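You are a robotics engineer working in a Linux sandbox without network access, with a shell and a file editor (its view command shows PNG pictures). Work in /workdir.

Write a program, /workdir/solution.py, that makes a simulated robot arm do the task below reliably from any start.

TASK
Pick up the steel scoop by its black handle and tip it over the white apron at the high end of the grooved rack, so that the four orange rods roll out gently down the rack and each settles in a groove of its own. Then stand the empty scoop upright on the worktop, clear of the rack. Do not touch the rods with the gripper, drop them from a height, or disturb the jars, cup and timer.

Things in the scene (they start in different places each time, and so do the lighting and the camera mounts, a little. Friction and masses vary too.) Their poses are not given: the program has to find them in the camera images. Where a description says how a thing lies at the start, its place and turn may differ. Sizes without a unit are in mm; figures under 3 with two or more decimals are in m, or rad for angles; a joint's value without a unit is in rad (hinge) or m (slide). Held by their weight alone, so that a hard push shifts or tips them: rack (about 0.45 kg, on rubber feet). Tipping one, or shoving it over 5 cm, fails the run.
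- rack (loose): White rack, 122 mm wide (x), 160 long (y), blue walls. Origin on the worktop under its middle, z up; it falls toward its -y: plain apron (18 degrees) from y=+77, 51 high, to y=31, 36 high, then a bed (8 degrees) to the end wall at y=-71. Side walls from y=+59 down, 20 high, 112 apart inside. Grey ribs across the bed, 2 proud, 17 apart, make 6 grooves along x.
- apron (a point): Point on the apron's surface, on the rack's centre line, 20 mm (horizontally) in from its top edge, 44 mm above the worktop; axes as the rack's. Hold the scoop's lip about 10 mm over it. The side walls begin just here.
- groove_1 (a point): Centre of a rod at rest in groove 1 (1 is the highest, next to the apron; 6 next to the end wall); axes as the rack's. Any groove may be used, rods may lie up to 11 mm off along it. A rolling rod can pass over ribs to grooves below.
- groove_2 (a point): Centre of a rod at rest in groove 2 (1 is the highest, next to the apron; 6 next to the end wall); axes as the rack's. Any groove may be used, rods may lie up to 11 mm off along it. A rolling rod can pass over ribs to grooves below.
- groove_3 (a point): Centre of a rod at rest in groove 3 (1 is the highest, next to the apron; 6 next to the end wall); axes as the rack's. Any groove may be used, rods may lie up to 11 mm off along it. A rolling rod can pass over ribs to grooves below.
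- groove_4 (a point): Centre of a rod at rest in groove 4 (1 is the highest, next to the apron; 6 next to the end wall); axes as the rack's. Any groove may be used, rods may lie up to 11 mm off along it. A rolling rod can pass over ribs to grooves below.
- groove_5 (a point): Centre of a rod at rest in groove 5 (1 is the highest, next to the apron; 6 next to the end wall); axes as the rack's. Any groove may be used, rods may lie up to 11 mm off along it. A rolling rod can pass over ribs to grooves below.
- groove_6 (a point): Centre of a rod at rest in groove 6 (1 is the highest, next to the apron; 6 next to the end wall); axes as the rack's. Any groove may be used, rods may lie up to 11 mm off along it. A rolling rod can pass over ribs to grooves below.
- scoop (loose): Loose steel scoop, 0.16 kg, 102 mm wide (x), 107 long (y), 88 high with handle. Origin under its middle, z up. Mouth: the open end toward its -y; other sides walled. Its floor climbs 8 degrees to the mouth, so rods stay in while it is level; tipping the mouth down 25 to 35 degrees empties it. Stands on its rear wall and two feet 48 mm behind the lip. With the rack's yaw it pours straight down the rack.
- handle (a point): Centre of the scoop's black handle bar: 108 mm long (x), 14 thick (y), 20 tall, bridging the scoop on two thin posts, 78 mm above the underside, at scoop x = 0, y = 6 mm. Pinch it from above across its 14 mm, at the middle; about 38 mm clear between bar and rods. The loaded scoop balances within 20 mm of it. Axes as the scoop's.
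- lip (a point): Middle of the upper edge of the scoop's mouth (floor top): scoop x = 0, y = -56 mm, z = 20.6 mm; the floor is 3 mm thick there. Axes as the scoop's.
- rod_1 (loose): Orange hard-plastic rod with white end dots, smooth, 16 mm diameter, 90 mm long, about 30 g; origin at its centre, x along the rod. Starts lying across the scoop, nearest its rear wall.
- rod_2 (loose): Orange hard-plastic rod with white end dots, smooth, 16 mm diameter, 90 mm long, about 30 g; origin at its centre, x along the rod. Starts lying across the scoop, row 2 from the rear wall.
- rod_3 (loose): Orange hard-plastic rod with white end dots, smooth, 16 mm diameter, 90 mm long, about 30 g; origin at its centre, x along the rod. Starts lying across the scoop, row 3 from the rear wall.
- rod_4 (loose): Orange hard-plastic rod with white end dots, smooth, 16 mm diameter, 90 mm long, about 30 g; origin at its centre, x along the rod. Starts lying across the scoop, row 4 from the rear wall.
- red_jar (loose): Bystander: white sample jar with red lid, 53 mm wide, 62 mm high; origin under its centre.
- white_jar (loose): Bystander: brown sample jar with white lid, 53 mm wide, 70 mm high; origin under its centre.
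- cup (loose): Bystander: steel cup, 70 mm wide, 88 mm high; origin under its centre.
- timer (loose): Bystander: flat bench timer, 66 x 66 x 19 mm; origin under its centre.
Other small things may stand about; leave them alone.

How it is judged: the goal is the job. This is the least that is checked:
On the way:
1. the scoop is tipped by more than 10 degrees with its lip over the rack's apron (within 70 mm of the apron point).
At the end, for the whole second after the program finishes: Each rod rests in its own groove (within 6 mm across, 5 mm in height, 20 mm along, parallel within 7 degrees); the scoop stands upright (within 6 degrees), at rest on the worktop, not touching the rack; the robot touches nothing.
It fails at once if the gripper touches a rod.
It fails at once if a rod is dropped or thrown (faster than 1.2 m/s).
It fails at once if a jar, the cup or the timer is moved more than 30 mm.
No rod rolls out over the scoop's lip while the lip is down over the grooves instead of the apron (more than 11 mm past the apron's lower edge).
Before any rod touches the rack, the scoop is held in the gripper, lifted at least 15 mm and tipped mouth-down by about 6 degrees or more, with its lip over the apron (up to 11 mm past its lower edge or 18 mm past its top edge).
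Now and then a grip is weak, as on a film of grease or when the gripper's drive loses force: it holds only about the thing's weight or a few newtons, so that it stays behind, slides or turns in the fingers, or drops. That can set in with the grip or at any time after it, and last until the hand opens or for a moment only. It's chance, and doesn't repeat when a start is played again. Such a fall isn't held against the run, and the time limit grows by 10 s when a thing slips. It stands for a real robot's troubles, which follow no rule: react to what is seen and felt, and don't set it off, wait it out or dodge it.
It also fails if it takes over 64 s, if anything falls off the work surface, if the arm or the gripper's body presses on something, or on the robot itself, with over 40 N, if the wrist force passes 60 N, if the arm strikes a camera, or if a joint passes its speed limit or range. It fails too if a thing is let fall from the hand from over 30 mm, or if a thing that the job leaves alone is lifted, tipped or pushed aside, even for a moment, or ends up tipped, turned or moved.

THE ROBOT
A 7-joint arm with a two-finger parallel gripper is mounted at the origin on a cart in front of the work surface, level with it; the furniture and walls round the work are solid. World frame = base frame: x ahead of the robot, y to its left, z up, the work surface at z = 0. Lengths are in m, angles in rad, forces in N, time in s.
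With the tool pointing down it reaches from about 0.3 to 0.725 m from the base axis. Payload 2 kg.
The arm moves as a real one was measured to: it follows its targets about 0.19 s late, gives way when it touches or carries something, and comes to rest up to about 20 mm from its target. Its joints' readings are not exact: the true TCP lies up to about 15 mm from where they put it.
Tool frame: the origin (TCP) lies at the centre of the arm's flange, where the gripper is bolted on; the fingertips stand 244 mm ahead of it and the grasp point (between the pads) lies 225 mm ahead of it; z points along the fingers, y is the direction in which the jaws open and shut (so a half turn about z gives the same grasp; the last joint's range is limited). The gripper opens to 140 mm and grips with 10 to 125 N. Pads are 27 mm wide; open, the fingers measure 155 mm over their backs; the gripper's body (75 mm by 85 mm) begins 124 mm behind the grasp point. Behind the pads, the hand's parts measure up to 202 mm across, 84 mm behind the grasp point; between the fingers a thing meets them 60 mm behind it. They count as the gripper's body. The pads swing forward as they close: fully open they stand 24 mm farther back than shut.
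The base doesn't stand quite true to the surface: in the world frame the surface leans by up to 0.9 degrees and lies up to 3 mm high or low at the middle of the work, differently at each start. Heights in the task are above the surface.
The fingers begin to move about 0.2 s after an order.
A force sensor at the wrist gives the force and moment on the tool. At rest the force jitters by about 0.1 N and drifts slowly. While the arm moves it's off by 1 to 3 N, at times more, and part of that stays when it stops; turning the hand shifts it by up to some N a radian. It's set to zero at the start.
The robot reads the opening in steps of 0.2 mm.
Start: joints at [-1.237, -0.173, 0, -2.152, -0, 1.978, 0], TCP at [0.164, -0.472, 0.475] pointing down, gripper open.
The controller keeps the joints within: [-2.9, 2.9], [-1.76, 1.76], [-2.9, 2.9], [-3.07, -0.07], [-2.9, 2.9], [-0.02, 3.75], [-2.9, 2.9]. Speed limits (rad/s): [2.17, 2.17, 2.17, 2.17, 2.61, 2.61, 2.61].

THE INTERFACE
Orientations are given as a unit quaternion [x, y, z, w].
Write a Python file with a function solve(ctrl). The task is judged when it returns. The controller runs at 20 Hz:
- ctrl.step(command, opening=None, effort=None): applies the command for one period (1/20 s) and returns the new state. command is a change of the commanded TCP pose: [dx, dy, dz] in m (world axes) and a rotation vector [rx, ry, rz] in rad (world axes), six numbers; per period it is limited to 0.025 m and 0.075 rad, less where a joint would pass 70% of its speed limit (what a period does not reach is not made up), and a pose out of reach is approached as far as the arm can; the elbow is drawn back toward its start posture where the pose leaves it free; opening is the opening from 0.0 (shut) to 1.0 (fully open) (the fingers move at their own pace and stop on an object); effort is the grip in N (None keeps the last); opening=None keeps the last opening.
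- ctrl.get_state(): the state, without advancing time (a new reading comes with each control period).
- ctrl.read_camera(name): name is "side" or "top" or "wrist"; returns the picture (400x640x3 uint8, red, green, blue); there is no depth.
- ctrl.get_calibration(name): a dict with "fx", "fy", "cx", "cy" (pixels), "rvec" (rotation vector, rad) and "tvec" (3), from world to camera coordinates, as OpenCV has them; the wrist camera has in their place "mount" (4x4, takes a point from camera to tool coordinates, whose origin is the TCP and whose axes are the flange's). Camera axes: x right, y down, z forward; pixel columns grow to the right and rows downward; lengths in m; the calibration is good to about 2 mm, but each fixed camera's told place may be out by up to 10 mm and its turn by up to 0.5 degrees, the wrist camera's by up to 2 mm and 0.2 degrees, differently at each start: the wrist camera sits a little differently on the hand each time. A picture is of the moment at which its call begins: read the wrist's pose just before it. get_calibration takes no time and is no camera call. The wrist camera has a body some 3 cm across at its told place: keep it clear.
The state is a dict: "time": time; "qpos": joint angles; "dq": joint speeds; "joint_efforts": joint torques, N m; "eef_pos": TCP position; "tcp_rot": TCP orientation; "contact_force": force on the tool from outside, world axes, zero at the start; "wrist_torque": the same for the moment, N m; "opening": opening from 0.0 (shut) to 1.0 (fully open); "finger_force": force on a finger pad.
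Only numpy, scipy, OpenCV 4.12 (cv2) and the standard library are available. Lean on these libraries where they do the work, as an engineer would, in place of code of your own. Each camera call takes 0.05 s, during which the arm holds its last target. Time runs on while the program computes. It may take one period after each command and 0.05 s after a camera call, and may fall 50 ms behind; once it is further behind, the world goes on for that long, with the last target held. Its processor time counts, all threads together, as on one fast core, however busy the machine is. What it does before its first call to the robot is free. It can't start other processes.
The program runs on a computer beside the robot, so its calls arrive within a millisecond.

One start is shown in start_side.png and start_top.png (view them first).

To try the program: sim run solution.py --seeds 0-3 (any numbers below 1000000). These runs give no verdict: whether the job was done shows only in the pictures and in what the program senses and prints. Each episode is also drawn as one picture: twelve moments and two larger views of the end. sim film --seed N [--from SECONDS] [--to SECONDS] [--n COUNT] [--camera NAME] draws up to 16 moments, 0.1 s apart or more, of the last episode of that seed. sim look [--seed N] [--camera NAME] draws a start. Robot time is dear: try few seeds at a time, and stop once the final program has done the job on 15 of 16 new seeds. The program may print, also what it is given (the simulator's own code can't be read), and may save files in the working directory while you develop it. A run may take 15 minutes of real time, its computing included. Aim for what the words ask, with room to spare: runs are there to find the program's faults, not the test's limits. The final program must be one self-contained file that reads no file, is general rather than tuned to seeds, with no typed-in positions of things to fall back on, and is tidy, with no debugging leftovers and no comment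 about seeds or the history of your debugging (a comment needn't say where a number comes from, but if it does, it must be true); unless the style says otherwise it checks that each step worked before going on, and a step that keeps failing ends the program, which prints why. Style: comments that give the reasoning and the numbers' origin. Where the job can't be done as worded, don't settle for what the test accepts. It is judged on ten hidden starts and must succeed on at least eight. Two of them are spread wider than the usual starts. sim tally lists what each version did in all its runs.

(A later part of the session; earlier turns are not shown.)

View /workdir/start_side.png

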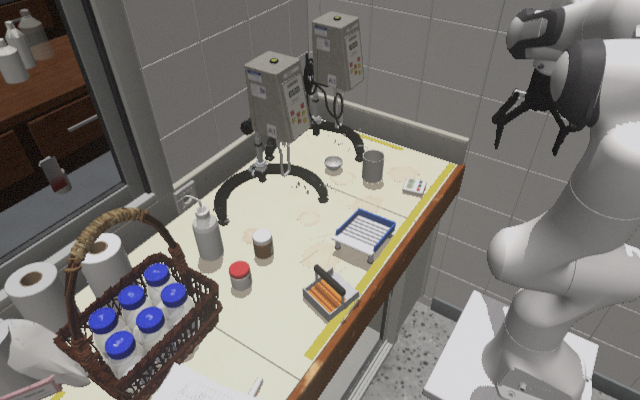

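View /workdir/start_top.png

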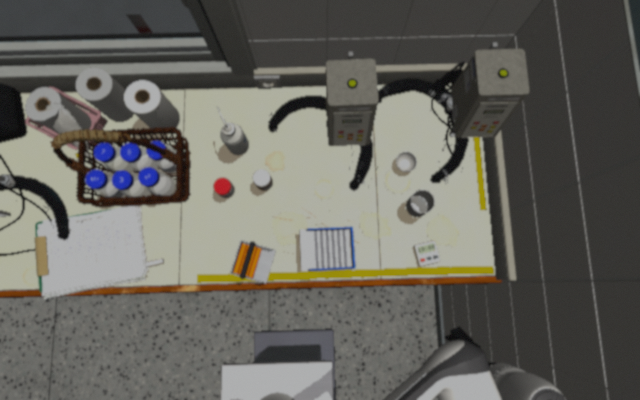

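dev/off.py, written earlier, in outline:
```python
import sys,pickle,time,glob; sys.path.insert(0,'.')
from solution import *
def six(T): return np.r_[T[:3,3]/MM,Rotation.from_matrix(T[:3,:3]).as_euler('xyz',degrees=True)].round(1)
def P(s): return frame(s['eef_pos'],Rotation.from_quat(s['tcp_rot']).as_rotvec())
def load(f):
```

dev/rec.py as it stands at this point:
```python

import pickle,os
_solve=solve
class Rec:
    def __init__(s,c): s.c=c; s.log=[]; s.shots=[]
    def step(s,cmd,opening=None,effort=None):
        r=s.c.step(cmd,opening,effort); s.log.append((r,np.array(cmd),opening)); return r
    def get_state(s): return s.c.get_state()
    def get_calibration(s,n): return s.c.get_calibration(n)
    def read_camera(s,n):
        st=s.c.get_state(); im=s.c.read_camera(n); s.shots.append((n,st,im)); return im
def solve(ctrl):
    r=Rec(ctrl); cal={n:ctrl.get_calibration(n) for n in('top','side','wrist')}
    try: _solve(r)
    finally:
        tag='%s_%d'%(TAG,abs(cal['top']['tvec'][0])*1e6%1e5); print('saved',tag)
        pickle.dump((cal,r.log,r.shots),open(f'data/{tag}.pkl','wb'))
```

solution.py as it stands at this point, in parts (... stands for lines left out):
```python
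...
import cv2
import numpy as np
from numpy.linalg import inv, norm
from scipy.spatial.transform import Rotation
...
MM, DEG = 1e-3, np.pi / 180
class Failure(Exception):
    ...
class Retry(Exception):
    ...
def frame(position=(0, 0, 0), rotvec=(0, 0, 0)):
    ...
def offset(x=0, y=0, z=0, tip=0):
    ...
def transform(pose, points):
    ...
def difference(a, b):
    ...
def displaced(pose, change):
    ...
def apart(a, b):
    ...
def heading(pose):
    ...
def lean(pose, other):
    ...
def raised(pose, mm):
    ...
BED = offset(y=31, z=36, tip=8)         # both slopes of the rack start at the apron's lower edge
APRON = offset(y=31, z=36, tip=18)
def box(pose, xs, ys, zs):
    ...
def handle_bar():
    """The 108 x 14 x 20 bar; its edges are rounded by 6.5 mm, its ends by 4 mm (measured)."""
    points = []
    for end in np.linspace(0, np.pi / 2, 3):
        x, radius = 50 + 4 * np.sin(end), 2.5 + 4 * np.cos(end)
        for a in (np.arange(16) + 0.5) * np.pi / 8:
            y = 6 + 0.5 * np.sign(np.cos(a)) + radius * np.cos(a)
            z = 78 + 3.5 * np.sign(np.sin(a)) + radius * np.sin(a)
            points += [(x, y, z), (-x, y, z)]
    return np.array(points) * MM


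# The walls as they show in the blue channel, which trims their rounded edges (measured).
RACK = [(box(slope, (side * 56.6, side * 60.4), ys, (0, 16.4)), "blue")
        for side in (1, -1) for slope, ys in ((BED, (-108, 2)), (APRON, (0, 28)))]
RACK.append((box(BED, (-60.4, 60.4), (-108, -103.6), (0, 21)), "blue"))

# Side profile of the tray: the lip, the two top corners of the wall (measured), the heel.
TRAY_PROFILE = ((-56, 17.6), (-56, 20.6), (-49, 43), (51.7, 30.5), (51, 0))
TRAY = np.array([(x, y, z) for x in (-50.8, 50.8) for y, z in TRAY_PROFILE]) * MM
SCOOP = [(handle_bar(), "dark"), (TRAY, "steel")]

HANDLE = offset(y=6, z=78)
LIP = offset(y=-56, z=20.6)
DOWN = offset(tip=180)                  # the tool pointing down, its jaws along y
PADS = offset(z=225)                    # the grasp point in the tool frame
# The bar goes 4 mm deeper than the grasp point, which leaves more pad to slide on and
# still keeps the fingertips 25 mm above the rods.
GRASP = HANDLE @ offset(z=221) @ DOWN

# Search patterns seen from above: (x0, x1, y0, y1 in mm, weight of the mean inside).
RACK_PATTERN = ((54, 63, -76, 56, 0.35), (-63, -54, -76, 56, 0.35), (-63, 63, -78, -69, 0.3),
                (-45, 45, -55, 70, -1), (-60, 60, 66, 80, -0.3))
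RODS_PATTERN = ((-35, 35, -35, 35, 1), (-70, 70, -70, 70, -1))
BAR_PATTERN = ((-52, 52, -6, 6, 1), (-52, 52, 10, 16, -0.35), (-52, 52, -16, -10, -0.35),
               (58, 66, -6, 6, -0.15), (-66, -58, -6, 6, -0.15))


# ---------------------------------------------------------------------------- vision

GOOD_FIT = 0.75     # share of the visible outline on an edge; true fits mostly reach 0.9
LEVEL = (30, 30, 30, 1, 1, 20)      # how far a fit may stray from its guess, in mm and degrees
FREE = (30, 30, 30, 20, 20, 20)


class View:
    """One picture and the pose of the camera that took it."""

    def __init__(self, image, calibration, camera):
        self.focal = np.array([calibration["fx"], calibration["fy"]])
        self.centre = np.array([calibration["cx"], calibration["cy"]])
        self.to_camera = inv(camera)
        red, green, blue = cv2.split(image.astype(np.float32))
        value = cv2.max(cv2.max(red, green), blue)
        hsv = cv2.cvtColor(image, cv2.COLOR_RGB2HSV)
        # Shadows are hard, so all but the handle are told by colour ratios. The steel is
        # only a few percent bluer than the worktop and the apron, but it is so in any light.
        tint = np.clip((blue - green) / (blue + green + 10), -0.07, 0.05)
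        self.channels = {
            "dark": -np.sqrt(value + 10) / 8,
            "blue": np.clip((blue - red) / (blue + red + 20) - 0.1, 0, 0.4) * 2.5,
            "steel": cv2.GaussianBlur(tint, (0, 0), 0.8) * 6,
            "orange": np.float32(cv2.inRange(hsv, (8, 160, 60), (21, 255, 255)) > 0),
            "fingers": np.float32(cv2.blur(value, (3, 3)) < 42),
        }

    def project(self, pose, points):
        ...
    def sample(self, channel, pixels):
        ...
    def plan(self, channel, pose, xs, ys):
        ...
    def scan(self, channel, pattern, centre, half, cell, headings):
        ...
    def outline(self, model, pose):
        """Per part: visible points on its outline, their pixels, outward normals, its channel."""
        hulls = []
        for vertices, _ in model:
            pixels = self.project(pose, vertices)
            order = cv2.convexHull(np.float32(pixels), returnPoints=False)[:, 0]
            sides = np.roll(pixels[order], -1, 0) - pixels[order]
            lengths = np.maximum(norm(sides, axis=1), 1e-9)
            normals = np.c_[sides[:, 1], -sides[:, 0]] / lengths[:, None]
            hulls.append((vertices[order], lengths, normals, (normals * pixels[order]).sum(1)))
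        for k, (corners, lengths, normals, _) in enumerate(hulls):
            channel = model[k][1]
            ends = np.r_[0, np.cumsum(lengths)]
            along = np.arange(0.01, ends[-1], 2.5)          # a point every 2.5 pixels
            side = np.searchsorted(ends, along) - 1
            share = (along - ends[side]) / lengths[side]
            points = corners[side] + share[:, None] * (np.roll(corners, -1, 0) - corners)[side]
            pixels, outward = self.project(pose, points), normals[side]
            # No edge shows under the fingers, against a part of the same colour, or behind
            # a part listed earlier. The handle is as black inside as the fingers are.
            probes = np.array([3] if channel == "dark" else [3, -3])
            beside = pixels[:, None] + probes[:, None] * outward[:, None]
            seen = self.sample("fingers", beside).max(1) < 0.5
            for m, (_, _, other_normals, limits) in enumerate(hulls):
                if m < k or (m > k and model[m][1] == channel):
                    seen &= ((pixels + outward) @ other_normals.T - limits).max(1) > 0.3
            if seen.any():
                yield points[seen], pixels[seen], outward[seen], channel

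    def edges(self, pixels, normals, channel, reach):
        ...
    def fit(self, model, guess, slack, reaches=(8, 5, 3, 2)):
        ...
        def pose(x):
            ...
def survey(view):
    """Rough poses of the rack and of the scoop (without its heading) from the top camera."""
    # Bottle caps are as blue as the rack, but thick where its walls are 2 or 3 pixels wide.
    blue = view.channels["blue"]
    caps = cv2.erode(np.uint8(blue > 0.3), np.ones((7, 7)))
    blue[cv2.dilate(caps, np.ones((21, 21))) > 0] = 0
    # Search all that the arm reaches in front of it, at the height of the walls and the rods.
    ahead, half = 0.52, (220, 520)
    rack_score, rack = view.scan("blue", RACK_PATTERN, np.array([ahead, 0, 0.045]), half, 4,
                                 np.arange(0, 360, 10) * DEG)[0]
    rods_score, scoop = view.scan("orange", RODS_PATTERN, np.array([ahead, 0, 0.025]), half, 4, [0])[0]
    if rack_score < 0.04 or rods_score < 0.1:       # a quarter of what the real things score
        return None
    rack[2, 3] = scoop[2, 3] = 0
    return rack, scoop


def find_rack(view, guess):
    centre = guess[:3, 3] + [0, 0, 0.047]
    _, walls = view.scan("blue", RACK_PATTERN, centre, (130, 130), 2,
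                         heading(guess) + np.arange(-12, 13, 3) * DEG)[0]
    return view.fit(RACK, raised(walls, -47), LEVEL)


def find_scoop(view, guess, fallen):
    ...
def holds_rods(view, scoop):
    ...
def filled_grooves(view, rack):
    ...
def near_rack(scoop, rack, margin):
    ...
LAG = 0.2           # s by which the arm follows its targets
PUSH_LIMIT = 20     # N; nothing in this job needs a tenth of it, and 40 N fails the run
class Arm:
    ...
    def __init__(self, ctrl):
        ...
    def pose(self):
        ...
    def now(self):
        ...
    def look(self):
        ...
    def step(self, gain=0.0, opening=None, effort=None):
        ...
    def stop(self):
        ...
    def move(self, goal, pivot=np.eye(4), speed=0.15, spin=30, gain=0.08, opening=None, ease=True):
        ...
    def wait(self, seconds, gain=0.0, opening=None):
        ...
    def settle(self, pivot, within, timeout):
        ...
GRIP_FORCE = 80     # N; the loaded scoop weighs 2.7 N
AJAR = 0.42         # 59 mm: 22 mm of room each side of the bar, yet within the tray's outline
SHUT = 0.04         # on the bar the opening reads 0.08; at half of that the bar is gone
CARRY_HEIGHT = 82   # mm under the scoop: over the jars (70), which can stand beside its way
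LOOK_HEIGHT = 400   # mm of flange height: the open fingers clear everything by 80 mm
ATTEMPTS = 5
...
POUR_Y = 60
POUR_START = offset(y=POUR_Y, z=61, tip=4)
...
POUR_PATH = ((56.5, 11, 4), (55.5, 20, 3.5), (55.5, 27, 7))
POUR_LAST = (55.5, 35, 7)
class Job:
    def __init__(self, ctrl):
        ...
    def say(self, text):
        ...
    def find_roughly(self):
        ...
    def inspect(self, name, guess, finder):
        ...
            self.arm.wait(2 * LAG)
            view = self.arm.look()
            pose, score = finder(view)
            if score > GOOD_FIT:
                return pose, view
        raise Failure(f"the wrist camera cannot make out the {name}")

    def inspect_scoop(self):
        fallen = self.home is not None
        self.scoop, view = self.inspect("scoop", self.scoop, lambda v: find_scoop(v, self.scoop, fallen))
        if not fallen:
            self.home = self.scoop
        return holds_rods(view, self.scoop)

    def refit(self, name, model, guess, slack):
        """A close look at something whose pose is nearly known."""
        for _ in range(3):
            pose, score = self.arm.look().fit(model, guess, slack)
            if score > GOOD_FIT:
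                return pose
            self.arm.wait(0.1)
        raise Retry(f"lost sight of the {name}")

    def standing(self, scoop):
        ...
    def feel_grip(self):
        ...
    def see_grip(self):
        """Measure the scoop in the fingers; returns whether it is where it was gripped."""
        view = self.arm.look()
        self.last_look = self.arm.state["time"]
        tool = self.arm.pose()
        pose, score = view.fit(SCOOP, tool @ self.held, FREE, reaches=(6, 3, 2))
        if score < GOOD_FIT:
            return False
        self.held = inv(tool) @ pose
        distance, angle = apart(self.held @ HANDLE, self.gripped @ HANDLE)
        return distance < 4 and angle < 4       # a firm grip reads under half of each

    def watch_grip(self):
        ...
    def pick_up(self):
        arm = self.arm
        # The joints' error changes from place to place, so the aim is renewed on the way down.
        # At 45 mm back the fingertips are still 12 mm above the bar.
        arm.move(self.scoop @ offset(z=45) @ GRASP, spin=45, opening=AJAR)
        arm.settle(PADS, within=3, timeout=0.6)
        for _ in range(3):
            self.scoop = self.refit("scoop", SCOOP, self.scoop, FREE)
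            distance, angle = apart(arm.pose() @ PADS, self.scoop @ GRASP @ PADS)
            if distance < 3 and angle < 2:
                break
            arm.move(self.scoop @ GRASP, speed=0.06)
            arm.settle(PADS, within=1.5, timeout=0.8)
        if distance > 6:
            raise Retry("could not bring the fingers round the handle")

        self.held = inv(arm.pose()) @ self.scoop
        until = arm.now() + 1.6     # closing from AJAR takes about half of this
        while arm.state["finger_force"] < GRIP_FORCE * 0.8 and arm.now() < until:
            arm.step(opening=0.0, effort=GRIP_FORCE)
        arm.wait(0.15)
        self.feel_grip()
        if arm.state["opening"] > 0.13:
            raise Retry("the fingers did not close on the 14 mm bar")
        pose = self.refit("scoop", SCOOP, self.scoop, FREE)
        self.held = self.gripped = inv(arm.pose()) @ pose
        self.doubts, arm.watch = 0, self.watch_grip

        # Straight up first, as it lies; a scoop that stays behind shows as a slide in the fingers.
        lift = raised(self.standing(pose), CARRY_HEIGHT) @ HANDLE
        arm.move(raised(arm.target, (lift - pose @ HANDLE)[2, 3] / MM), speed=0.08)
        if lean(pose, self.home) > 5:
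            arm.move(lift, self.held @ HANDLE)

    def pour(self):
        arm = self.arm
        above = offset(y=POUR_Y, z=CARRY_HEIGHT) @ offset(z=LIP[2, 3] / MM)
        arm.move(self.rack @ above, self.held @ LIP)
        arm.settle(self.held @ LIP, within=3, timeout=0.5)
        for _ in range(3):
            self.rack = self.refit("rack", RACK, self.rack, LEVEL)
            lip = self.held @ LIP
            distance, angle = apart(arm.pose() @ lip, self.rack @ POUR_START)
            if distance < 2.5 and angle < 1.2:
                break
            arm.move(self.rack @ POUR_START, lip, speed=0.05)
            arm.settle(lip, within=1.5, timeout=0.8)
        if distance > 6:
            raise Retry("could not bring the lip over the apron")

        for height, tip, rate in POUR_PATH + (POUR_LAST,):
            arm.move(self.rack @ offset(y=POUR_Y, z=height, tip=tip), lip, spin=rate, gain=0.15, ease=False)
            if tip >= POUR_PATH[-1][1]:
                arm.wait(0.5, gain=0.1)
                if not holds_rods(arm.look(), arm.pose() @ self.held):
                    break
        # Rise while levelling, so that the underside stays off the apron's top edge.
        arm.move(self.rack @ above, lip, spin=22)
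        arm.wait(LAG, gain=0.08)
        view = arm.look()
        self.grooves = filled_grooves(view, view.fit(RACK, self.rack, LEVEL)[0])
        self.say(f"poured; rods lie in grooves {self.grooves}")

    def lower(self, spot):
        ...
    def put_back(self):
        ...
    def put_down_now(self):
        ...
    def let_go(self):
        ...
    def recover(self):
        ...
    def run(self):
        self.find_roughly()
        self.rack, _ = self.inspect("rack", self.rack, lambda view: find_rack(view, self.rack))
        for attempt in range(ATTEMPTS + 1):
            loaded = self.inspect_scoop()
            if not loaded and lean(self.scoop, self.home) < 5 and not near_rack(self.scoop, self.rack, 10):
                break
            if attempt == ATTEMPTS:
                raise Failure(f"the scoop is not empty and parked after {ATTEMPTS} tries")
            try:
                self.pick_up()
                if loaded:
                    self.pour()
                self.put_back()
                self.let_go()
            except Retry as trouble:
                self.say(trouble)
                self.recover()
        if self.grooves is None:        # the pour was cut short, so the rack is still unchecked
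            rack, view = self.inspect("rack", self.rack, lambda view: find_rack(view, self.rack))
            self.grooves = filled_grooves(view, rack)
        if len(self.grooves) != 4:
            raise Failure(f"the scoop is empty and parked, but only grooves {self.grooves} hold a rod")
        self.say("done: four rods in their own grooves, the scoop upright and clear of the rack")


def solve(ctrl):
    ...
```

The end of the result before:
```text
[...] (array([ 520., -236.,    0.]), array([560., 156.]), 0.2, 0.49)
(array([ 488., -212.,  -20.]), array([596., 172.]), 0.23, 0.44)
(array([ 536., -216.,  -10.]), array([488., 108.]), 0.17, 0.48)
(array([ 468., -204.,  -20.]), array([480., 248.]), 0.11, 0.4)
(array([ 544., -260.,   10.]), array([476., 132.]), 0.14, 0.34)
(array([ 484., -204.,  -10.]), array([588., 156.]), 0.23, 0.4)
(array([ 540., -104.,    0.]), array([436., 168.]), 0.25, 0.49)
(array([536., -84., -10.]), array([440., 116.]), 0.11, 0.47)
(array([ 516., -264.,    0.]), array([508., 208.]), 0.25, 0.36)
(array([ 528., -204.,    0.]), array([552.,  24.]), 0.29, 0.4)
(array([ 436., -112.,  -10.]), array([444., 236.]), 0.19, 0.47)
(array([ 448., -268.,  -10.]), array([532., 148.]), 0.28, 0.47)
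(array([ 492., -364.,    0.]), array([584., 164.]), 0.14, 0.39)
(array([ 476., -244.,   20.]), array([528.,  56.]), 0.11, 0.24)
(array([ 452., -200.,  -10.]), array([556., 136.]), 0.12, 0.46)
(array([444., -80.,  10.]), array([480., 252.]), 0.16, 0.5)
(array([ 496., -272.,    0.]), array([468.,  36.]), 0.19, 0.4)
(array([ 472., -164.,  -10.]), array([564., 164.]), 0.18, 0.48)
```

```bash
cd /workdir; python3 - <<'E'
s=open('solution.py').read()
s=s.replace('''            "blue": np.clip((blue - red) / (blue + red + 20) - 0.1, 0, 0.4) * 2.5,
''','''            "blue": np.clip(blueness - 0.1, 0, 0.4) * 2.5,
            "bluish": np.clip(blueness, 0, 0.3),       # for the top camera, which blurs the walls
''').replace('''        self.channels = {''','''        blueness = (blue - red) / (blue + red + 20)
        self.channels = {''')
s=s.replace('''    blue = view.channels["blue"]
    caps = cv2.erode(np.uint8(blue > 0.3), np.ones((7, 7)))
    blue[cv2.dilate(caps, np.ones((21, 21))) > 0] = 0
''','''    caps = cv2.erode(np.uint8(view.channels["blue"] > 0.3), np.ones((7, 7)))
    view.channels["bluish"][cv2.dilate(caps, np.ones((21, 21))) > 0] = 0
''').replace('view.scan("blue", RACK_PATTERN, np.array([ahead','view.scan("bluish", RACK_PATTERN, np.array([ahead').replace('''half, 4,
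                                 np.arange(0, 360, 10) * DEG)[0]''','''half, 4,
                                 np.arange(0, 360, 8) * DEG)[0]''')
s=s.replace('''            for m, (_, _, other_normals, limits)''','''            if channel == "steel":      # nor at the lip while a rod is rolling away from it
                beyond = pixels[:, None] + np.arange(0, 9, 2)[:, None] * outward[:, None]
                seen &= self.sample("orange", beyond).max(1) < 0.5
            for m, (_, _, other_normals, limits)''')
s=s.replace('''        if score < GOOD_FIT:
            return False''','''        if score < 0.6:     # over the white apron the lip, a sixth of the outline, may not show
            return False''')
s=s.replace('''ease=False)
            if tip >= POUR_PATH[-1][1]:
''','''ease=False)
            if tip < POUR_PATH[-1][1]:      # the joints' error grows by some mm as the hand turns
                rack, score = arm.look().fit(RACK, self.rack, LEVEL, reaches=(5, 3, 2))
                if score > GOOD_FIT:
                    self.rack = rack
            else:
''')
open('solution.py','w').write(s)
E
cat > dev/top.py <<'E'
import sys; sys.path.insert(0,'dev')
from off import *
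c=load('n1_31855')[0]['top']
for f in open('l.txt'):
    im=cv2.imread(f.strip())[:,:,::-1].copy(); v=View(im,c,inv(frame(c['tvec'],c['rvec']))); r=survey(v)
    A=v.scan("bluish", RACK_PATTERN, np.array([.52,0,.045]), (220,520), 4,np.arange(0,360,8)*DEG)
    oth=[s for s,p in A if apart(p,A[0][1])[1]>40][0]
    u=v.project(A[0][1],np.zeros((1,3)))[0].astype(int); v.channels['bluish'][u[1]-45:u[1]+45,u[0]-45:u[0]+45]=0
    B=v.scan("bluish", RACK_PATTERN, np.array([.52,0,.045]), (220,520), 4,np.arange(0,360,16)*DEG)
    u=v.project(r[1],np.zeros((1,3)))[0].astype(int); v.channels['orange'][u[1]-35:u[1]+35,u[0]-35:u[0]+35]=0
    print(six(r[0])[[0,1,5]],'%.3f other yaw %.3f elsewhere %.3f  orange elsewhere %.2f'%(A[0][0],oth,B[0][0],v.scan("orange", RODS_PATTERN, np.array([.52,0,.025]), (220,520), 4,[0])[0][0]))
E
python3 dev/top.py
```

```text
[ 492. -216.  -16.] 0.107 other yaw 0.074 elsewhere 0.004  orange elsewhere 0.12
[ 460. -348.   16.] 0.192 other yaw 0.133 elsewhere 0.008  orange elsewhere 0.18
[484. -48. -16.] 0.122 other yaw 0.077 elsewhere 0.007  orange elsewhere 0.14
[ 544. -276.   -8.] 0.127 other yaw 0.093 elsewhere 0.004  orange elsewhere 0.10
[ 516. -192.   16.] 0.185 other yaw 0.121 elsewhere 0.006  orange elsewhere 0.16
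[460. -76.  16.] 0.116 other yaw 0.090 elsewhere 0.001  orange elsewhere 0.10
[ 512. -176.   -8.] 0.167 other yaw 0.104 elsewhere 0.008  orange elsewhere 0.16
[ 552. -352.   -8.] 0.108 other yaw 0.079 elsewhere 0.000  orange elsewhere 0.10
[ 544. -228.  -16.] 0.148 other yaw 0.104 elsewhere 0.006  orange elsewhere 0.16
[ 484. -132.  -16.] 0.085 other yaw 0.062 elsewhere 0.007  orange elsewhere 0.13
[ 488. -216.   -8.] 0.170 other yaw 0.115 elsewhere 0.007  orange elsewhere 0.13
[ 564. -136.  -24.] 0.122 other yaw 0.084 elsewhere 0.003  orange elsewhere 0.12
[ 524. -228.    0.] 0.148 other yaw 0.106 elsewhere 0.011  orange elsewhere 0.13
[ 496. -208.  -16.] 0.150 other yaw 0.121 elsewhere 0.006  orange elsewhere 0.14
[ 540. -212.   -8.] 0.151 other yaw 0.101 elsewhere 0.006  orange elsewhere 0.14
[ 472. -200.  -16.] 0.120 other yaw 0.095 elsewhere 0.001  orange elsewhere 0.05
[ 552. -256.    8.] 0.124 other yaw 0.090 elsewhere 0.009  orange elsewhere 0.12
[ 488. -200.   -8.] 0.147 other yaw 0.101 elsewhere 0.007  orange elsewhere 0.14
[ 548. -100.    0.] 0.184 other yaw 0.118 elsewhere 0.009  orange elsewhere 0.15
[544. -80.  -8.] 0.105 other yaw 0.076 elsewhere 0.008  orange elsewhere 0.14
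[ 520. -260.    0.] 0.179 other yaw 0.122 elsewhere 0.008  orange elsewhere 0.14
[ 532. -196.    0.] 0.171 other yaw 0.112 elsewhere 0.010  orange elsewhere 0.15
[ 444. -104.   -8.] 0.147 other yaw 0.098 elsewhere 0.009  orange elsewhere 0.15
[ 452. -264.   -8.] 0.166 other yaw 0.112 elsewhere 0.008  orange elsewhere 0.12
[ 492. -360.    0.] 0.137 other yaw 0.096 elsewhere 0.002  orange elsewhere 0.09
[ 484. -236.   16.] 0.118 other yaw 0.096 elsewhere 0.001  orange elsewhere 0.07
[ 460. -192.   -8.] 0.125 other yaw 0.086 elsewhere 0.005  orange elsewhere 0.23
[452. -76.   8.] 0.131 other yaw 0.104 elsewhere 0.007  orange elsewhere 0.13
[ 500. -268.    0.] 0.152 other yaw 0.100 elsewhere 0.003  orange elsewhere 0.16
[ 476. -156.   -8.] 0.151 other yaw 0.116 elsewhere 0.010  orange elsewhere 0.14
```

```bash
cd /workdir; cat > dev/top2.py <<'E'
import sys; sys.path.insert(0,'dev')
from off import *
c=load('n1_31855')[0]['top']; I=[]
for k,f in enumerate(open('l.txt')):
    im=cv2.imread(f.strip())[:,:,::-1].copy(); v=View(im,c,inv(frame(c['tvec'],c['rvec']))); r=survey(v)
    if k+10 in(35,36,11,17): I.append(np.hstack([im[80:330,100:520,::-1],cv2.cvtColor(np.uint8(v.channels['orange']*255),8)[80:330,100:520]]))
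    f=im.astype(np.float32); R,G,B=cv2.split(f); out=[]
    for ch in (v.channels['orange'],v.channels['orange']*R/255,np.clip(np.minimum(R-G,G-B)-20,0,40)/40):
        v.channels['o']=ch.copy(); 
        a,p=v.scan("o", RODS_PATTERN, np.array([.52,0,.025]), (220,520), 4,[0])[0]
        u=v.project(r[1],np.zeros((1,3)))[0].astype(int); v.channels['o'][u[1]-35:u[1]+35,u[0]-35:u[0]+35]=0
        b,p=v.scan("o", RODS_PATTERN, np.array([.52,0,.025]), (220,520), 4,[0])[0]; out.append('%.2f/%.2f %s'%(a,b,six(p)[:2]))
    print(k+10,out)
cv2.imwrite('m.png',cv2.resize(np.vstack(I),None,fx=1.5,fy=1.5))
E
python3 dev/top2.py
```

View /workdir/m.png

```text
10 ['0.46/0.12 [ 348. -520.]', '0.32/0.05 [ 348. -520.]', '0.37/0.06 [352. 280.]']
11 ['0.43/0.18 [ 300. -492.]', '0.24/0.07 [ 300. -520.]', '0.34/0.08 [ 300. -504.]']
12 ['0.45/0.14 [364. 212.]', '0.27/0.06 [364. 216.]', '0.38/0.08 [ 336. -520.]']
13 ['0.34/0.10 [ 352. -516.]', '0.21/0.04 [ 352. -516.]', '0.24/0.04 [368. 256.]']
14 ['0.48/0.16 [340. 364.]', '0.31/0.07 [340. 368.]', '0.42/0.07 [344. 376.]']
15 ['0.40/0.10 [ 328. -504.]', '0.27/0.05 [ 328. -504.]', '0.33/0.07 [352. 264.]']
16 ['0.46/0.16 [364. 332.]', '0.29/0.07 [364. 332.]', '0.41/0.08 [372. 372.]']
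17 ['0.40/0.10 [ 348. -520.]', '0.22/0.04 [ 348. -520.]', '0.21/0.03 [348. 268.]']
18 ['0.50/0.16 [356. 320.]', '0.27/0.06 [356. 320.]', '0.37/0.06 [ 344. -284.]']
19 ['0.40/0.13 [ 336. -520.]', '0.24/0.05 [ 336. -520.]', '0.24/0.07 [ 340. -520.]']
20 ['0.45/0.13 [348. 336.]', '0.29/0.05 [348. 332.]', '0.40/0.04 [352. 256.]']
21 ['0.37/0.12 [ 348. -488.]', '0.25/0.05 [ 348. -488.]', '0.31/0.06 [ 348. -520.]']
22 ['0.49/0.13 [344. 204.]', '0.28/0.06 [344. 204.]', '0.43/0.09 [348. 264.]']
23 ['0.44/0.14 [380. 360.]', '0.21/0.05 [388. 516.]', '0.30/0.04 [380. 292.]']
24 ['0.48/0.14 [372. 512.]', '0.28/0.06 [372. 512.]', '0.41/0.07 [ 348. -280.]']
25 ['0.41/0.05 [ 332. -516.]', '0.24/0.02 [ 332. -516.]', '0.23/0.02 [364.  28.]']
26 ['0.34/0.12 [348. 204.]', '0.21/0.05 [348. 204.]', '0.28/0.05 [352. 272.]']
27 ['0.40/0.14 [376. 224.]', '0.21/0.06 [376. 224.]', '0.31/0.06 [ 344. -520.]']
28 ['0.50/0.15 [344. 520.]', '0.31/0.06 [340.  36.]', '0.44/0.07 [364.  36.]']
29 ['0.47/0.14 [ 344. -512.]', '0.27/0.05 [ 344. -516.]', '0.37/0.06 [340. 260.]']
30 ['0.36/0.14 [ 336. -520.]', '0.23/0.05 [ 336. -520.]', '0.30/0.06 [ 336. -516.]']
31 ['0.40/0.15 [ 348. -120.]', '0.23/0.07 [ 344. -272.]', '0.32/0.09 [ 348. -276.]']
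32 ['0.46/0.15 [356. 520.]', '0.25/0.06 [356. 512.]', '0.37/0.07 [ 328. -520.]']
33 ['0.47/0.12 [332. 320.]', '0.28/0.05 [ 348. -468.]', '0.39/0.07 [ 348. -520.]']
34 ['0.40/0.09 [ 352. -520.]', '0.26/0.04 [ 352. -520.]', '0.30/0.07 [360. 264.]']
35 ['0.24/0.07 [ 328. -520.]', '0.16/0.03 [ 328. -520.]', '0.17/0.05 [356. 276.]']
36 ['0.45/0.23 [ 300. -520.]', '0.29/0.10 [ 300. -520.]', '0.38/0.07 [ 300. -520.]']
37 ['0.50/0.13 [356. 336.]', '0.27/0.05 [352. 328.]', '0.42/0.06 [ 340. -516.]']
38 ['0.40/0.16 [ 300. -372.]', '0.22/0.07 [ 300. -448.]', '0.29/0.06 [ 300. -432.]']
39 ['0.48/0.14 [360. 188.]', '0.29/0.07 [360. 188.]', '0.40/0.08 [ 352. -520.]']
```

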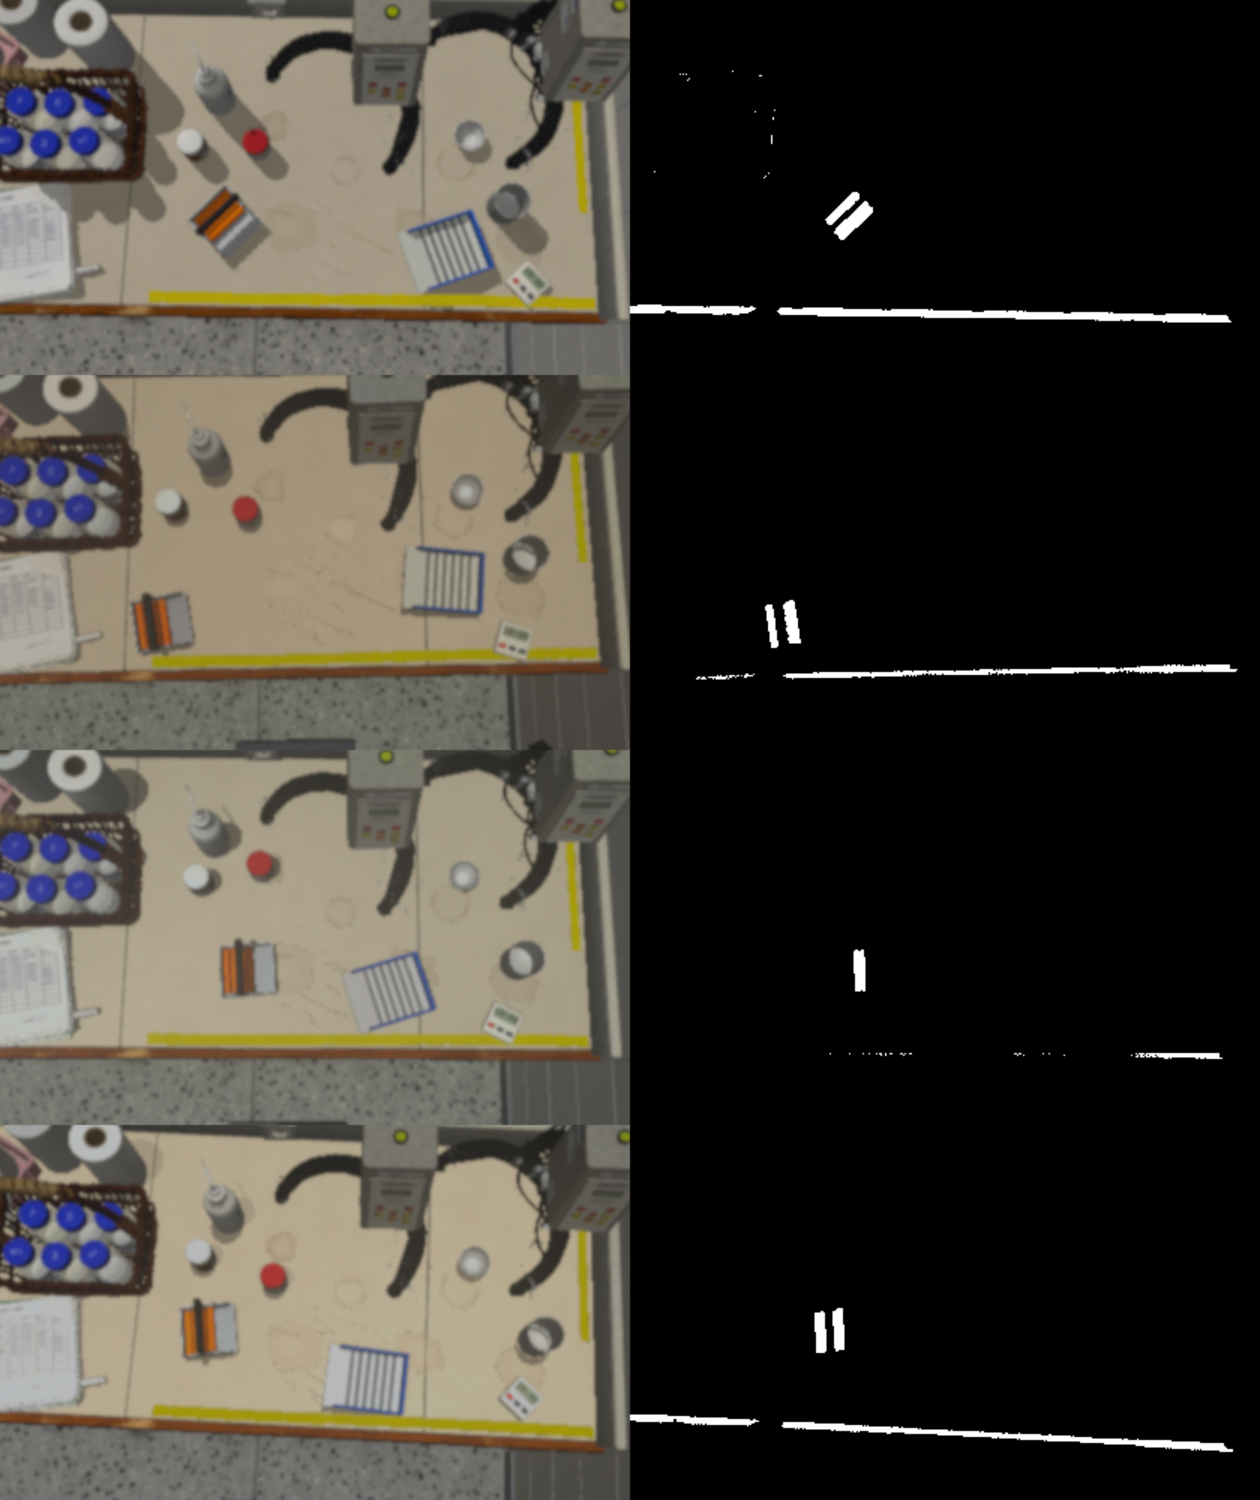

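```bash
cd /workdir; for s in 35 17 25 13 23 24 20 32 19 30 34 21; do sim look --seed $s --camera wrist; done | awk '{print $2}' > lw.txt; python3 -c "
import cv2,numpy as np
I=[cv2.imread(f.strip()) for f in open('lw.txt')]
for i in I: print(np.percentile(cv2.blur(i.max(2),(3,3))[345:],[5,25,50,75]),np.percentile(i.min(2),3))
cv2.imwrite('m.png',np.vstack([np.hstack(I[k:k+3]) for k in range(0,12,3)]))"
```

View /workdir/m.png

```text
[ 22.  25.  27. 106.] 8.0
[24. 26. 28. 95.] 8.0
[23. 25. 28. 99.] 8.0
[ 30.  32.  35. 107.] 20.0
[ 29.  37.  39. 155.] 10.0
[18. 20. 23. 78.] 7.0
[ 33.  35.  39. 110.] 17.0
[18. 21. 23. 72.] 7.0
[24. 27. 29. 96.] 9.0
[25. 27. 29. 98.] 9.0
[22. 24. 26. 91.] 8.0
[22. 24. 26. 80.] 8.0
```

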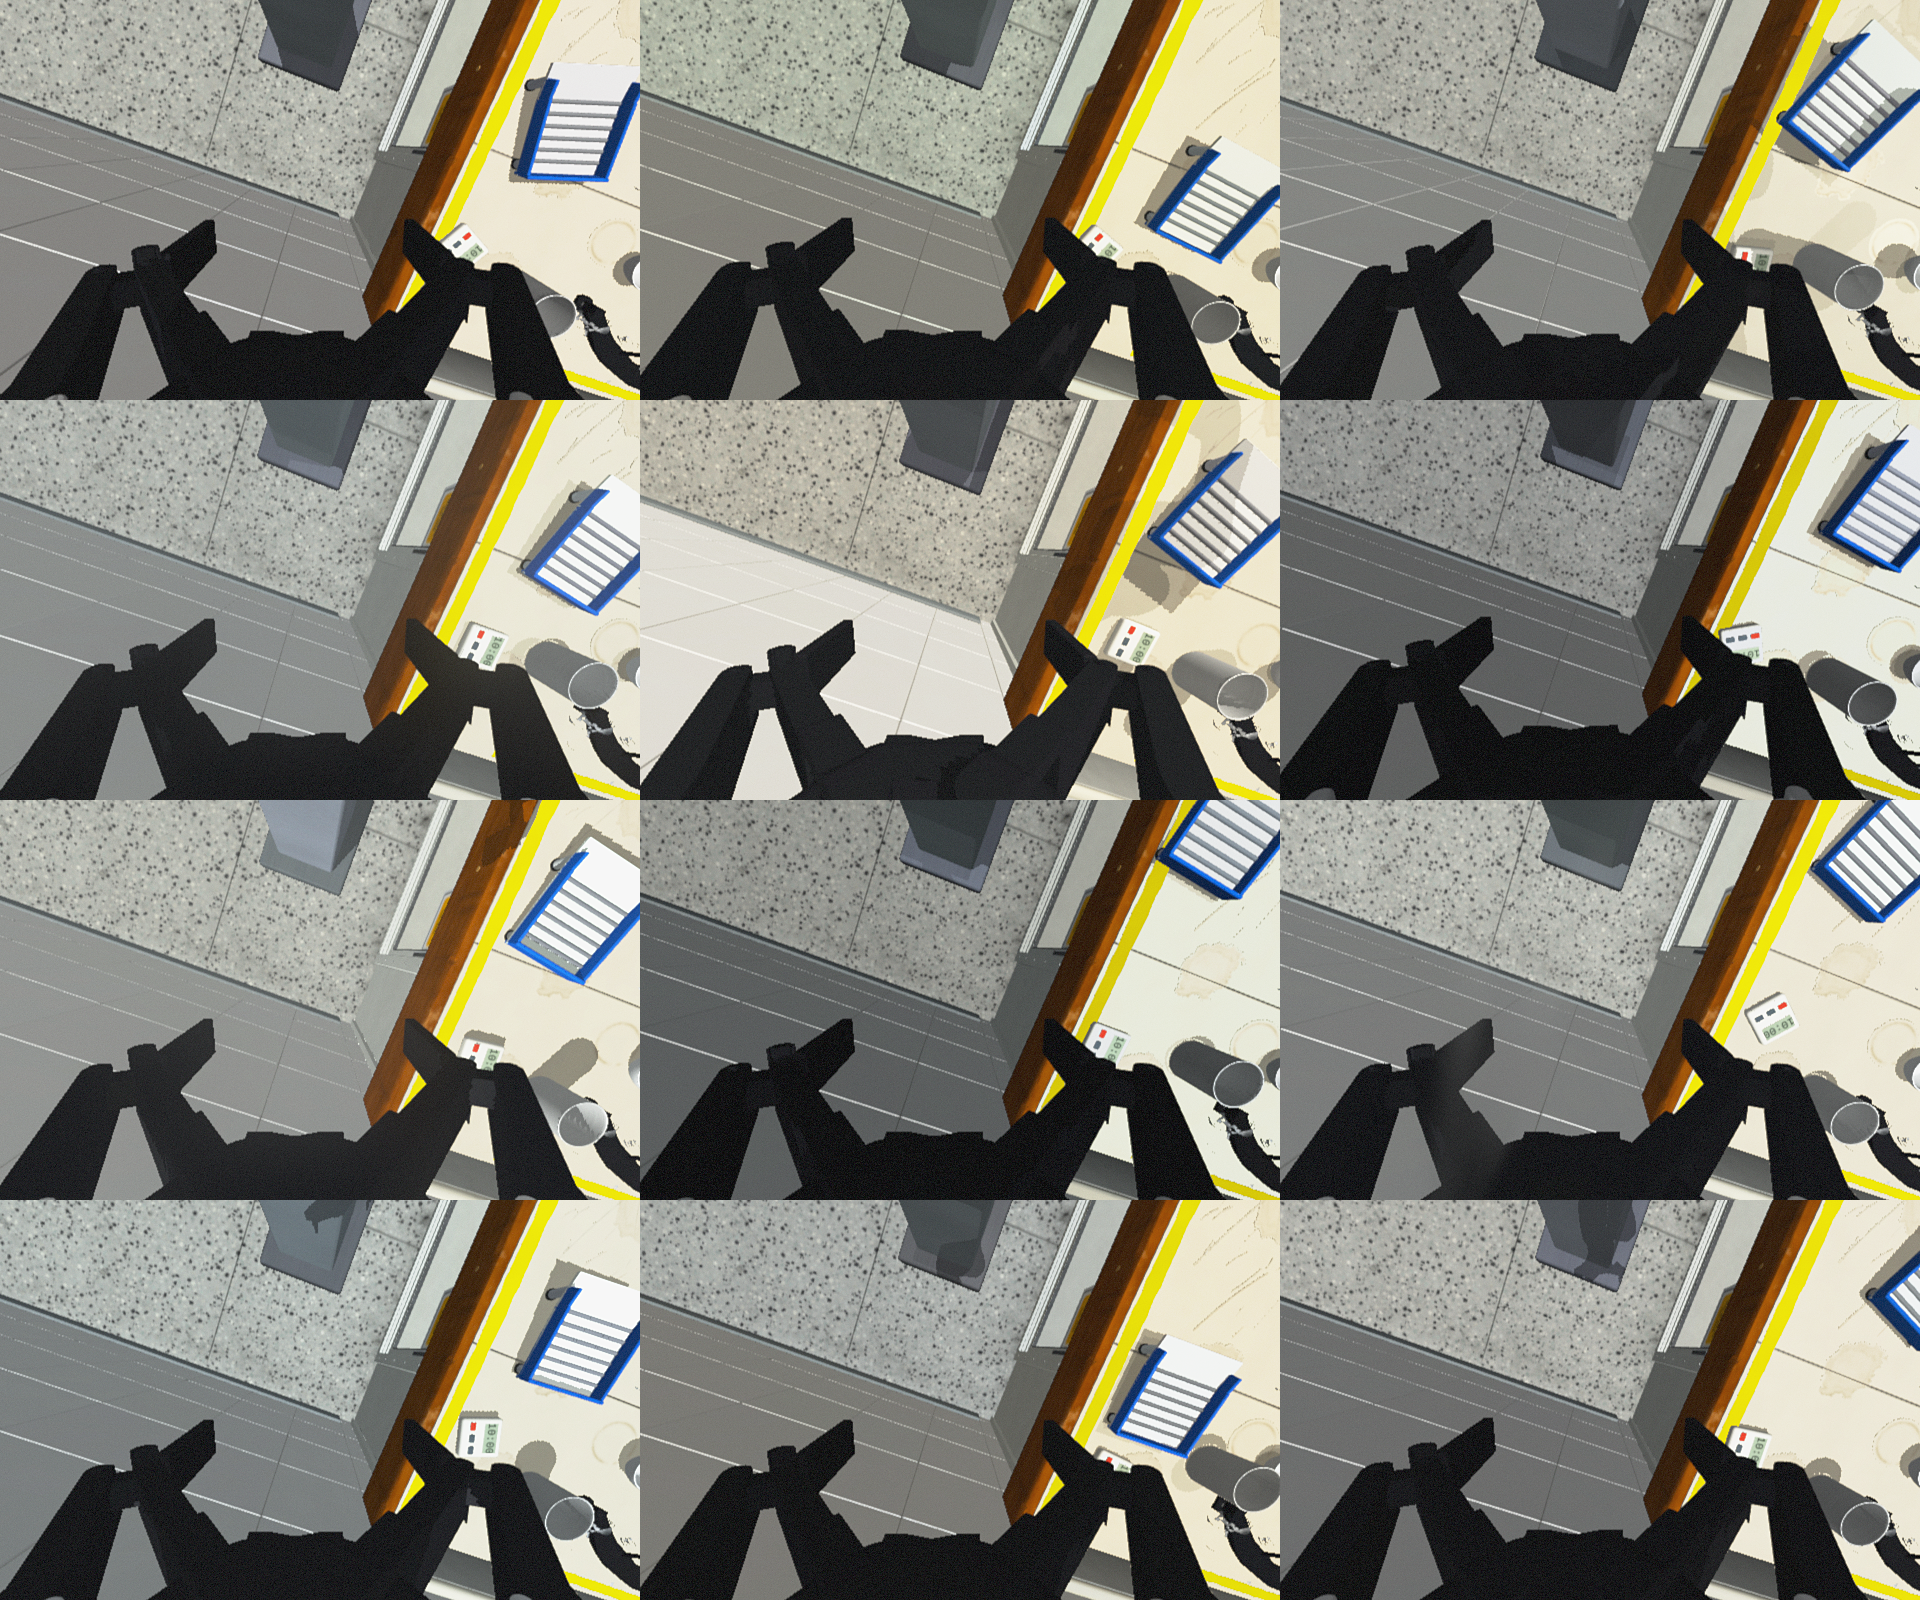

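```bash
cd /workdir; python3 - <<'E'
s=open('solution.py').read()
def rep(a,b):
    global s
    assert a in s,a
    s=s.replace(a,b)
rep('(-70, 70, -70, 70, -1))','(-70, 70, -70, 70, -2))     # a long strip scores 0')
rep('(8, 160, 60)','(8, 135, 60)')
rep('''            "fingers": np.float32(cv2.blur(value, (3, 3)) < 42),
''','''            # The black fingers fill the darkest fifth of a wrist picture; glare lifts their level.
            "fingers": np.float32(cv2.blur(value, (3, 3)) < np.percentile(value[::8, ::8], 10) + 20),
''')
rep('rack_score < 0.04 or rods_score < 0.1:       # a quarter of what the real things score','rack_score < 0.03 or rods_score < 0.07:      # a third of the lowest scores seen')
rep('''    _, walls = view.scan("blue", RACK_PATTERN, centre, (130, 130), 2,
                         heading(guess) + np.arange(-12, 13, 3) * DEG)[0]
''','''    # The walls are nearly square, so the rough heading may be out by quarter turns.
    turns = np.add.outer([0, 90, 180, 270], np.arange(-9, 10, 3)).ravel() * DEG
    _, walls = view.scan("blue", RACK_PATTERN, centre, (110, 110), 2, heading(guess) + turns)[0]
''')
rep('''GOOD_FIT = 0.75     # share of the visible outline on an edge; true fits mostly reach 0.9
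''','''GOOD_FIT = 0.7      # share of the visible outline on an edge; true fits mostly reach 0.9
HELD_FIT = 0.55     # in the fingers less shows, and over the white apron the lip may fade too
''')
rep("if score < 0.6:     # over the white apron the lip, a sixth of the outline, may not show","if score < HELD_FIT:")
rep("def refit(self, name, model, guess, slack):","def refit(self, name, model, guess, slack, least=GOOD_FIT):")
rep('''            if score > GOOD_FIT:
                return pose
''','''            if score > least:
                return pose
''')
rep('''pose = self.refit("scoop", SCOOP, self.scoop, FREE)''','''pose = self.refit("scoop", SCOOP, self.scoop, FREE, HELD_FIT)''')
open('solution.py','w').write(s)
E
python3 dev/top.py | awk '{print $NF}' | sort | tail -2;  python3 dev/top2.py | cut -c1-14 | sort -k2 | head -3
cat > dev/rec.py <<'E'

import pickle
def six(T): return np.r_[T[:3,3]/MM,Rotation.from_matrix(T[:3,:3]).as_euler('xyz',degrees=True)].round(1)
class Rec:
    def __init__(s,c): s.c=c; s.log=[]; s.shots=[]; s.t0=None; s.fired=False; s.job=None; s.tr=[]; s.op=None
    def step(s,cmd,opening=None,effort=None):
        j=s.job; t=s.c.get_state()['time']
        if opening is not None: s.op=opening
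        if FAULT and j and j.held is not None and j.arm.watch and s.t0 is None and FAULT[0](j): s.t0=t; print('INJECT',t)
        if s.t0 is not None and not s.fired:
            if t<s.t0+FAULT[1] and s.op==0: opening=FAULT[2]
            else: s.fired=True; opening=s.op
        r=s.c.step(cmd,opening,effort); s.log.append((r,np.array(cmd),opening))
        if j and j.held is not None and j.gripped is not None: s.tr.append((r['time'],six(inv(j.rack)@j.arm.pose()@j.held@LIP),six(inv(j.gripped@HANDLE)@j.held@HANDLE),r['contact_force'],r['finger_force'],r['opening']))
        return r
    def get_state(s): return s.c.get_state()
    def get_calibration(s,n): return s.c.get_calibration(n)
    def read_camera(s,n):
        st=s.c.get_state(); im=s.c.read_camera(n); s.shots.append((n,st,im)); return im
FITS=[]; _fit=View.fit
def fit(self,model,*a,**k):
    r=_fit(self,model,*a,**k); FITS.append((len(REC.shots)-1,len(model),r[1],r[0])); return r
View.fit=fit
def wrap(name):
    f=getattr(Job,name)
    def g(self,*a,**k):
        self.phase=name; self.began=self.arm.now(); PH.append('%s@%.1f'%(name,self.began)); return f(self,*a,**k)
    setattr(Job,name,g)
PH=[]
for n in('pick_up','pour','put_back','let_go','recover','inspect_scoop'): wrap(n)
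def solve(ctrl):
    global REC
    r=REC=Rec(ctrl); cal={n:ctrl.get_calibration(n) for n in('top','side','wrist')}
    job=r.job=Job(r)
    try: job.run()
    except (Failure,Retry) as e: job.say(f'giving up: {e}')
    finally:
        tag='%s_%d'%(TAG,abs(cal['top']['tvec'][0])*1e6%1e5); print('saved',tag,' '.join(PH))
        print('min fit rack %.2f scoop %.2f'%tuple(min([f[2] for f in FITS if f[1]==n]+[9]) for n in(5,2)))
        pickle.dump((cal,r.log,r.shots,r.tr,FITS),open(f'data/{tag}.pkl','wb'))
E
cat > dev/go.sh <<'E'
# usage: go.sh tag seeds [fault]
(cat solution.py; echo "TAG='$1'; FAULT=${3:-None}"; cat dev/rec.py) > dev/run.py; sim run dev/run.py --seeds $2
E
bash dev/go.sh a 19-21
```

```text
0.07
0.09
26 ['0.18/0.05
31 ['0.19/0.04
13 ['0.19/0.06
seed 19: stopped at 41.46 s: the program stopped with an error, or used up its computing time (41.46 s, 1.36 s of it while the program computed)
  peaks (forces smoothed over 0.04 s; joint_speed as a share of its limit): {'wrist_N': 6.93, 'joint_speed': 0.4}
  printed:
    Traceback (most recent call last):
      File "/workdir/dev/run.py", line 734, in solve
        pickle.dump((cal,r.log,r.shots,r.tr,FITS),open(f'data/{tag}.pkl','wb'))
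        ~~~~~~~~~~~^^^^^^^^^^^^^^^^^^^^^^^^^^^^^^^^^^^^^^^^^^^^^^^^^^^^^^^^^^^^
    OSError: [Errno 27] File too large
     14.0 s: the grip lost its force
     35.6 s: poured; rods lie in grooves [3, 4, 5, 6]
     41.5 s: done: four rods in their own grooves, the scoop upright and clear of the rack
    saved a_36641 inspect_scoop@3.7 pick_up@5.8 pour@10.5 recover@14.0 let_go@16.2 inspect_scoop@17.2 pick_up@18.4 pour@23.1 put_back@35.6 let_go@39.0 inspect_scoop@40.0
    min fit rack 0.78 scoop 0.06
seed 20: stopped at 50.67 s: the program stopped with an error, or used up its computing time (50.67 s, 0.82 s of it while the program computed)
  peaks (forces smoothed over 0.04 s; joint_speed as a share of its limit): {'wrist_N': 11.13, 'joint_speed': 0.45}
  printed:
    Traceback (most recent call last):
      File "/workdir/dev/run.py", line 734, in solve
        pickle.dump((cal,r.log,r.shots,r.tr,FITS),open(f'data/{tag}.pkl','wb'))
        ~~~~~~~~~~~^^^^^^^^^^^^^^^^^^^^^^^^^^^^^^^^^^^^^^^^^^^^^^^^^^^^^^^^^^^^
    OSError: [Errno 27] File too large
     10.9 s: the grip lost its force
     20.5 s: the scoop moved in the fingers
     43.8 s: poured; rods lie in grooves [3, 4, 5, 6]
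     50.7 s: done: four rods in their own grooves, the scoop upright and clear of the rack
    saved a_66546 inspect_scoop@3.0 pick_up@5.7 pour@10.8 recover@10.9 let_go@12.7 inspect_scoop@13.7 pick_up@14.8 pour@19.8 recover@20.5 let_go@22.6 inspect_scoop@23.6 pick_up@24.8 pour@29.6 put_back@43.8 let_go@48.5 inspect_scoop@49.5
    min fit rack 0.81 scoop 0.66
seed 21: stopped at 43.05 s: the program stopped with an error, or used up its computing time (43.05 s, 1.35 s of it while the program computed)
  peaks (forces smoothed over 0.04 s; joint_speed as a share of its limit): {'wrist_N': 4.36, 'joint_speed': 0.36}
  printed:
    Traceback (most recent call last):
      File "/workdir/dev/run.py", line 734, in solve
        pickle.dump((cal,r.log,r.shots,r.tr,FITS),open(f'data/{tag}.pkl','wb'))
        ~~~~~~~~~~~^^^^^^^^^^^^^^^^^^^^^^^^^^^^^^^^^^^^^^^^^^^^^^^^^^^^^^^^^^^^
    OSError: [Errno 27] File too large
      9.9 s: the grip lost its force
     17.5 s: the grip lost its force
     36.7 s: poured; rods lie in grooves [3, 4, 5, 6]
     43.0 s: done: four rods in their own grooves, the scoop upright and clear of the rack
    saved a_71155 inspect_scoop@3.9 pick_up@6.2 recover@9.9 let_go@9.9 inspect_scoop@10.9 pick_up@12.2 recover@17.5 let_go@17.5 inspect_scoop@18.5 pick_up@19.7 pour@24.6 put_back@36.7 let_go@40.8 inspect_scoop@41.8
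    min fit rack 0.84 scoop 0.70
seed 19 drawn, picture: /workdir/pics/film_8_19.png
seed 20 drawn, picture: /workdir/pics/film_8_20.png
seed 21 drawn, picture: /workdir/pics/film_8_21.png
3 run
```

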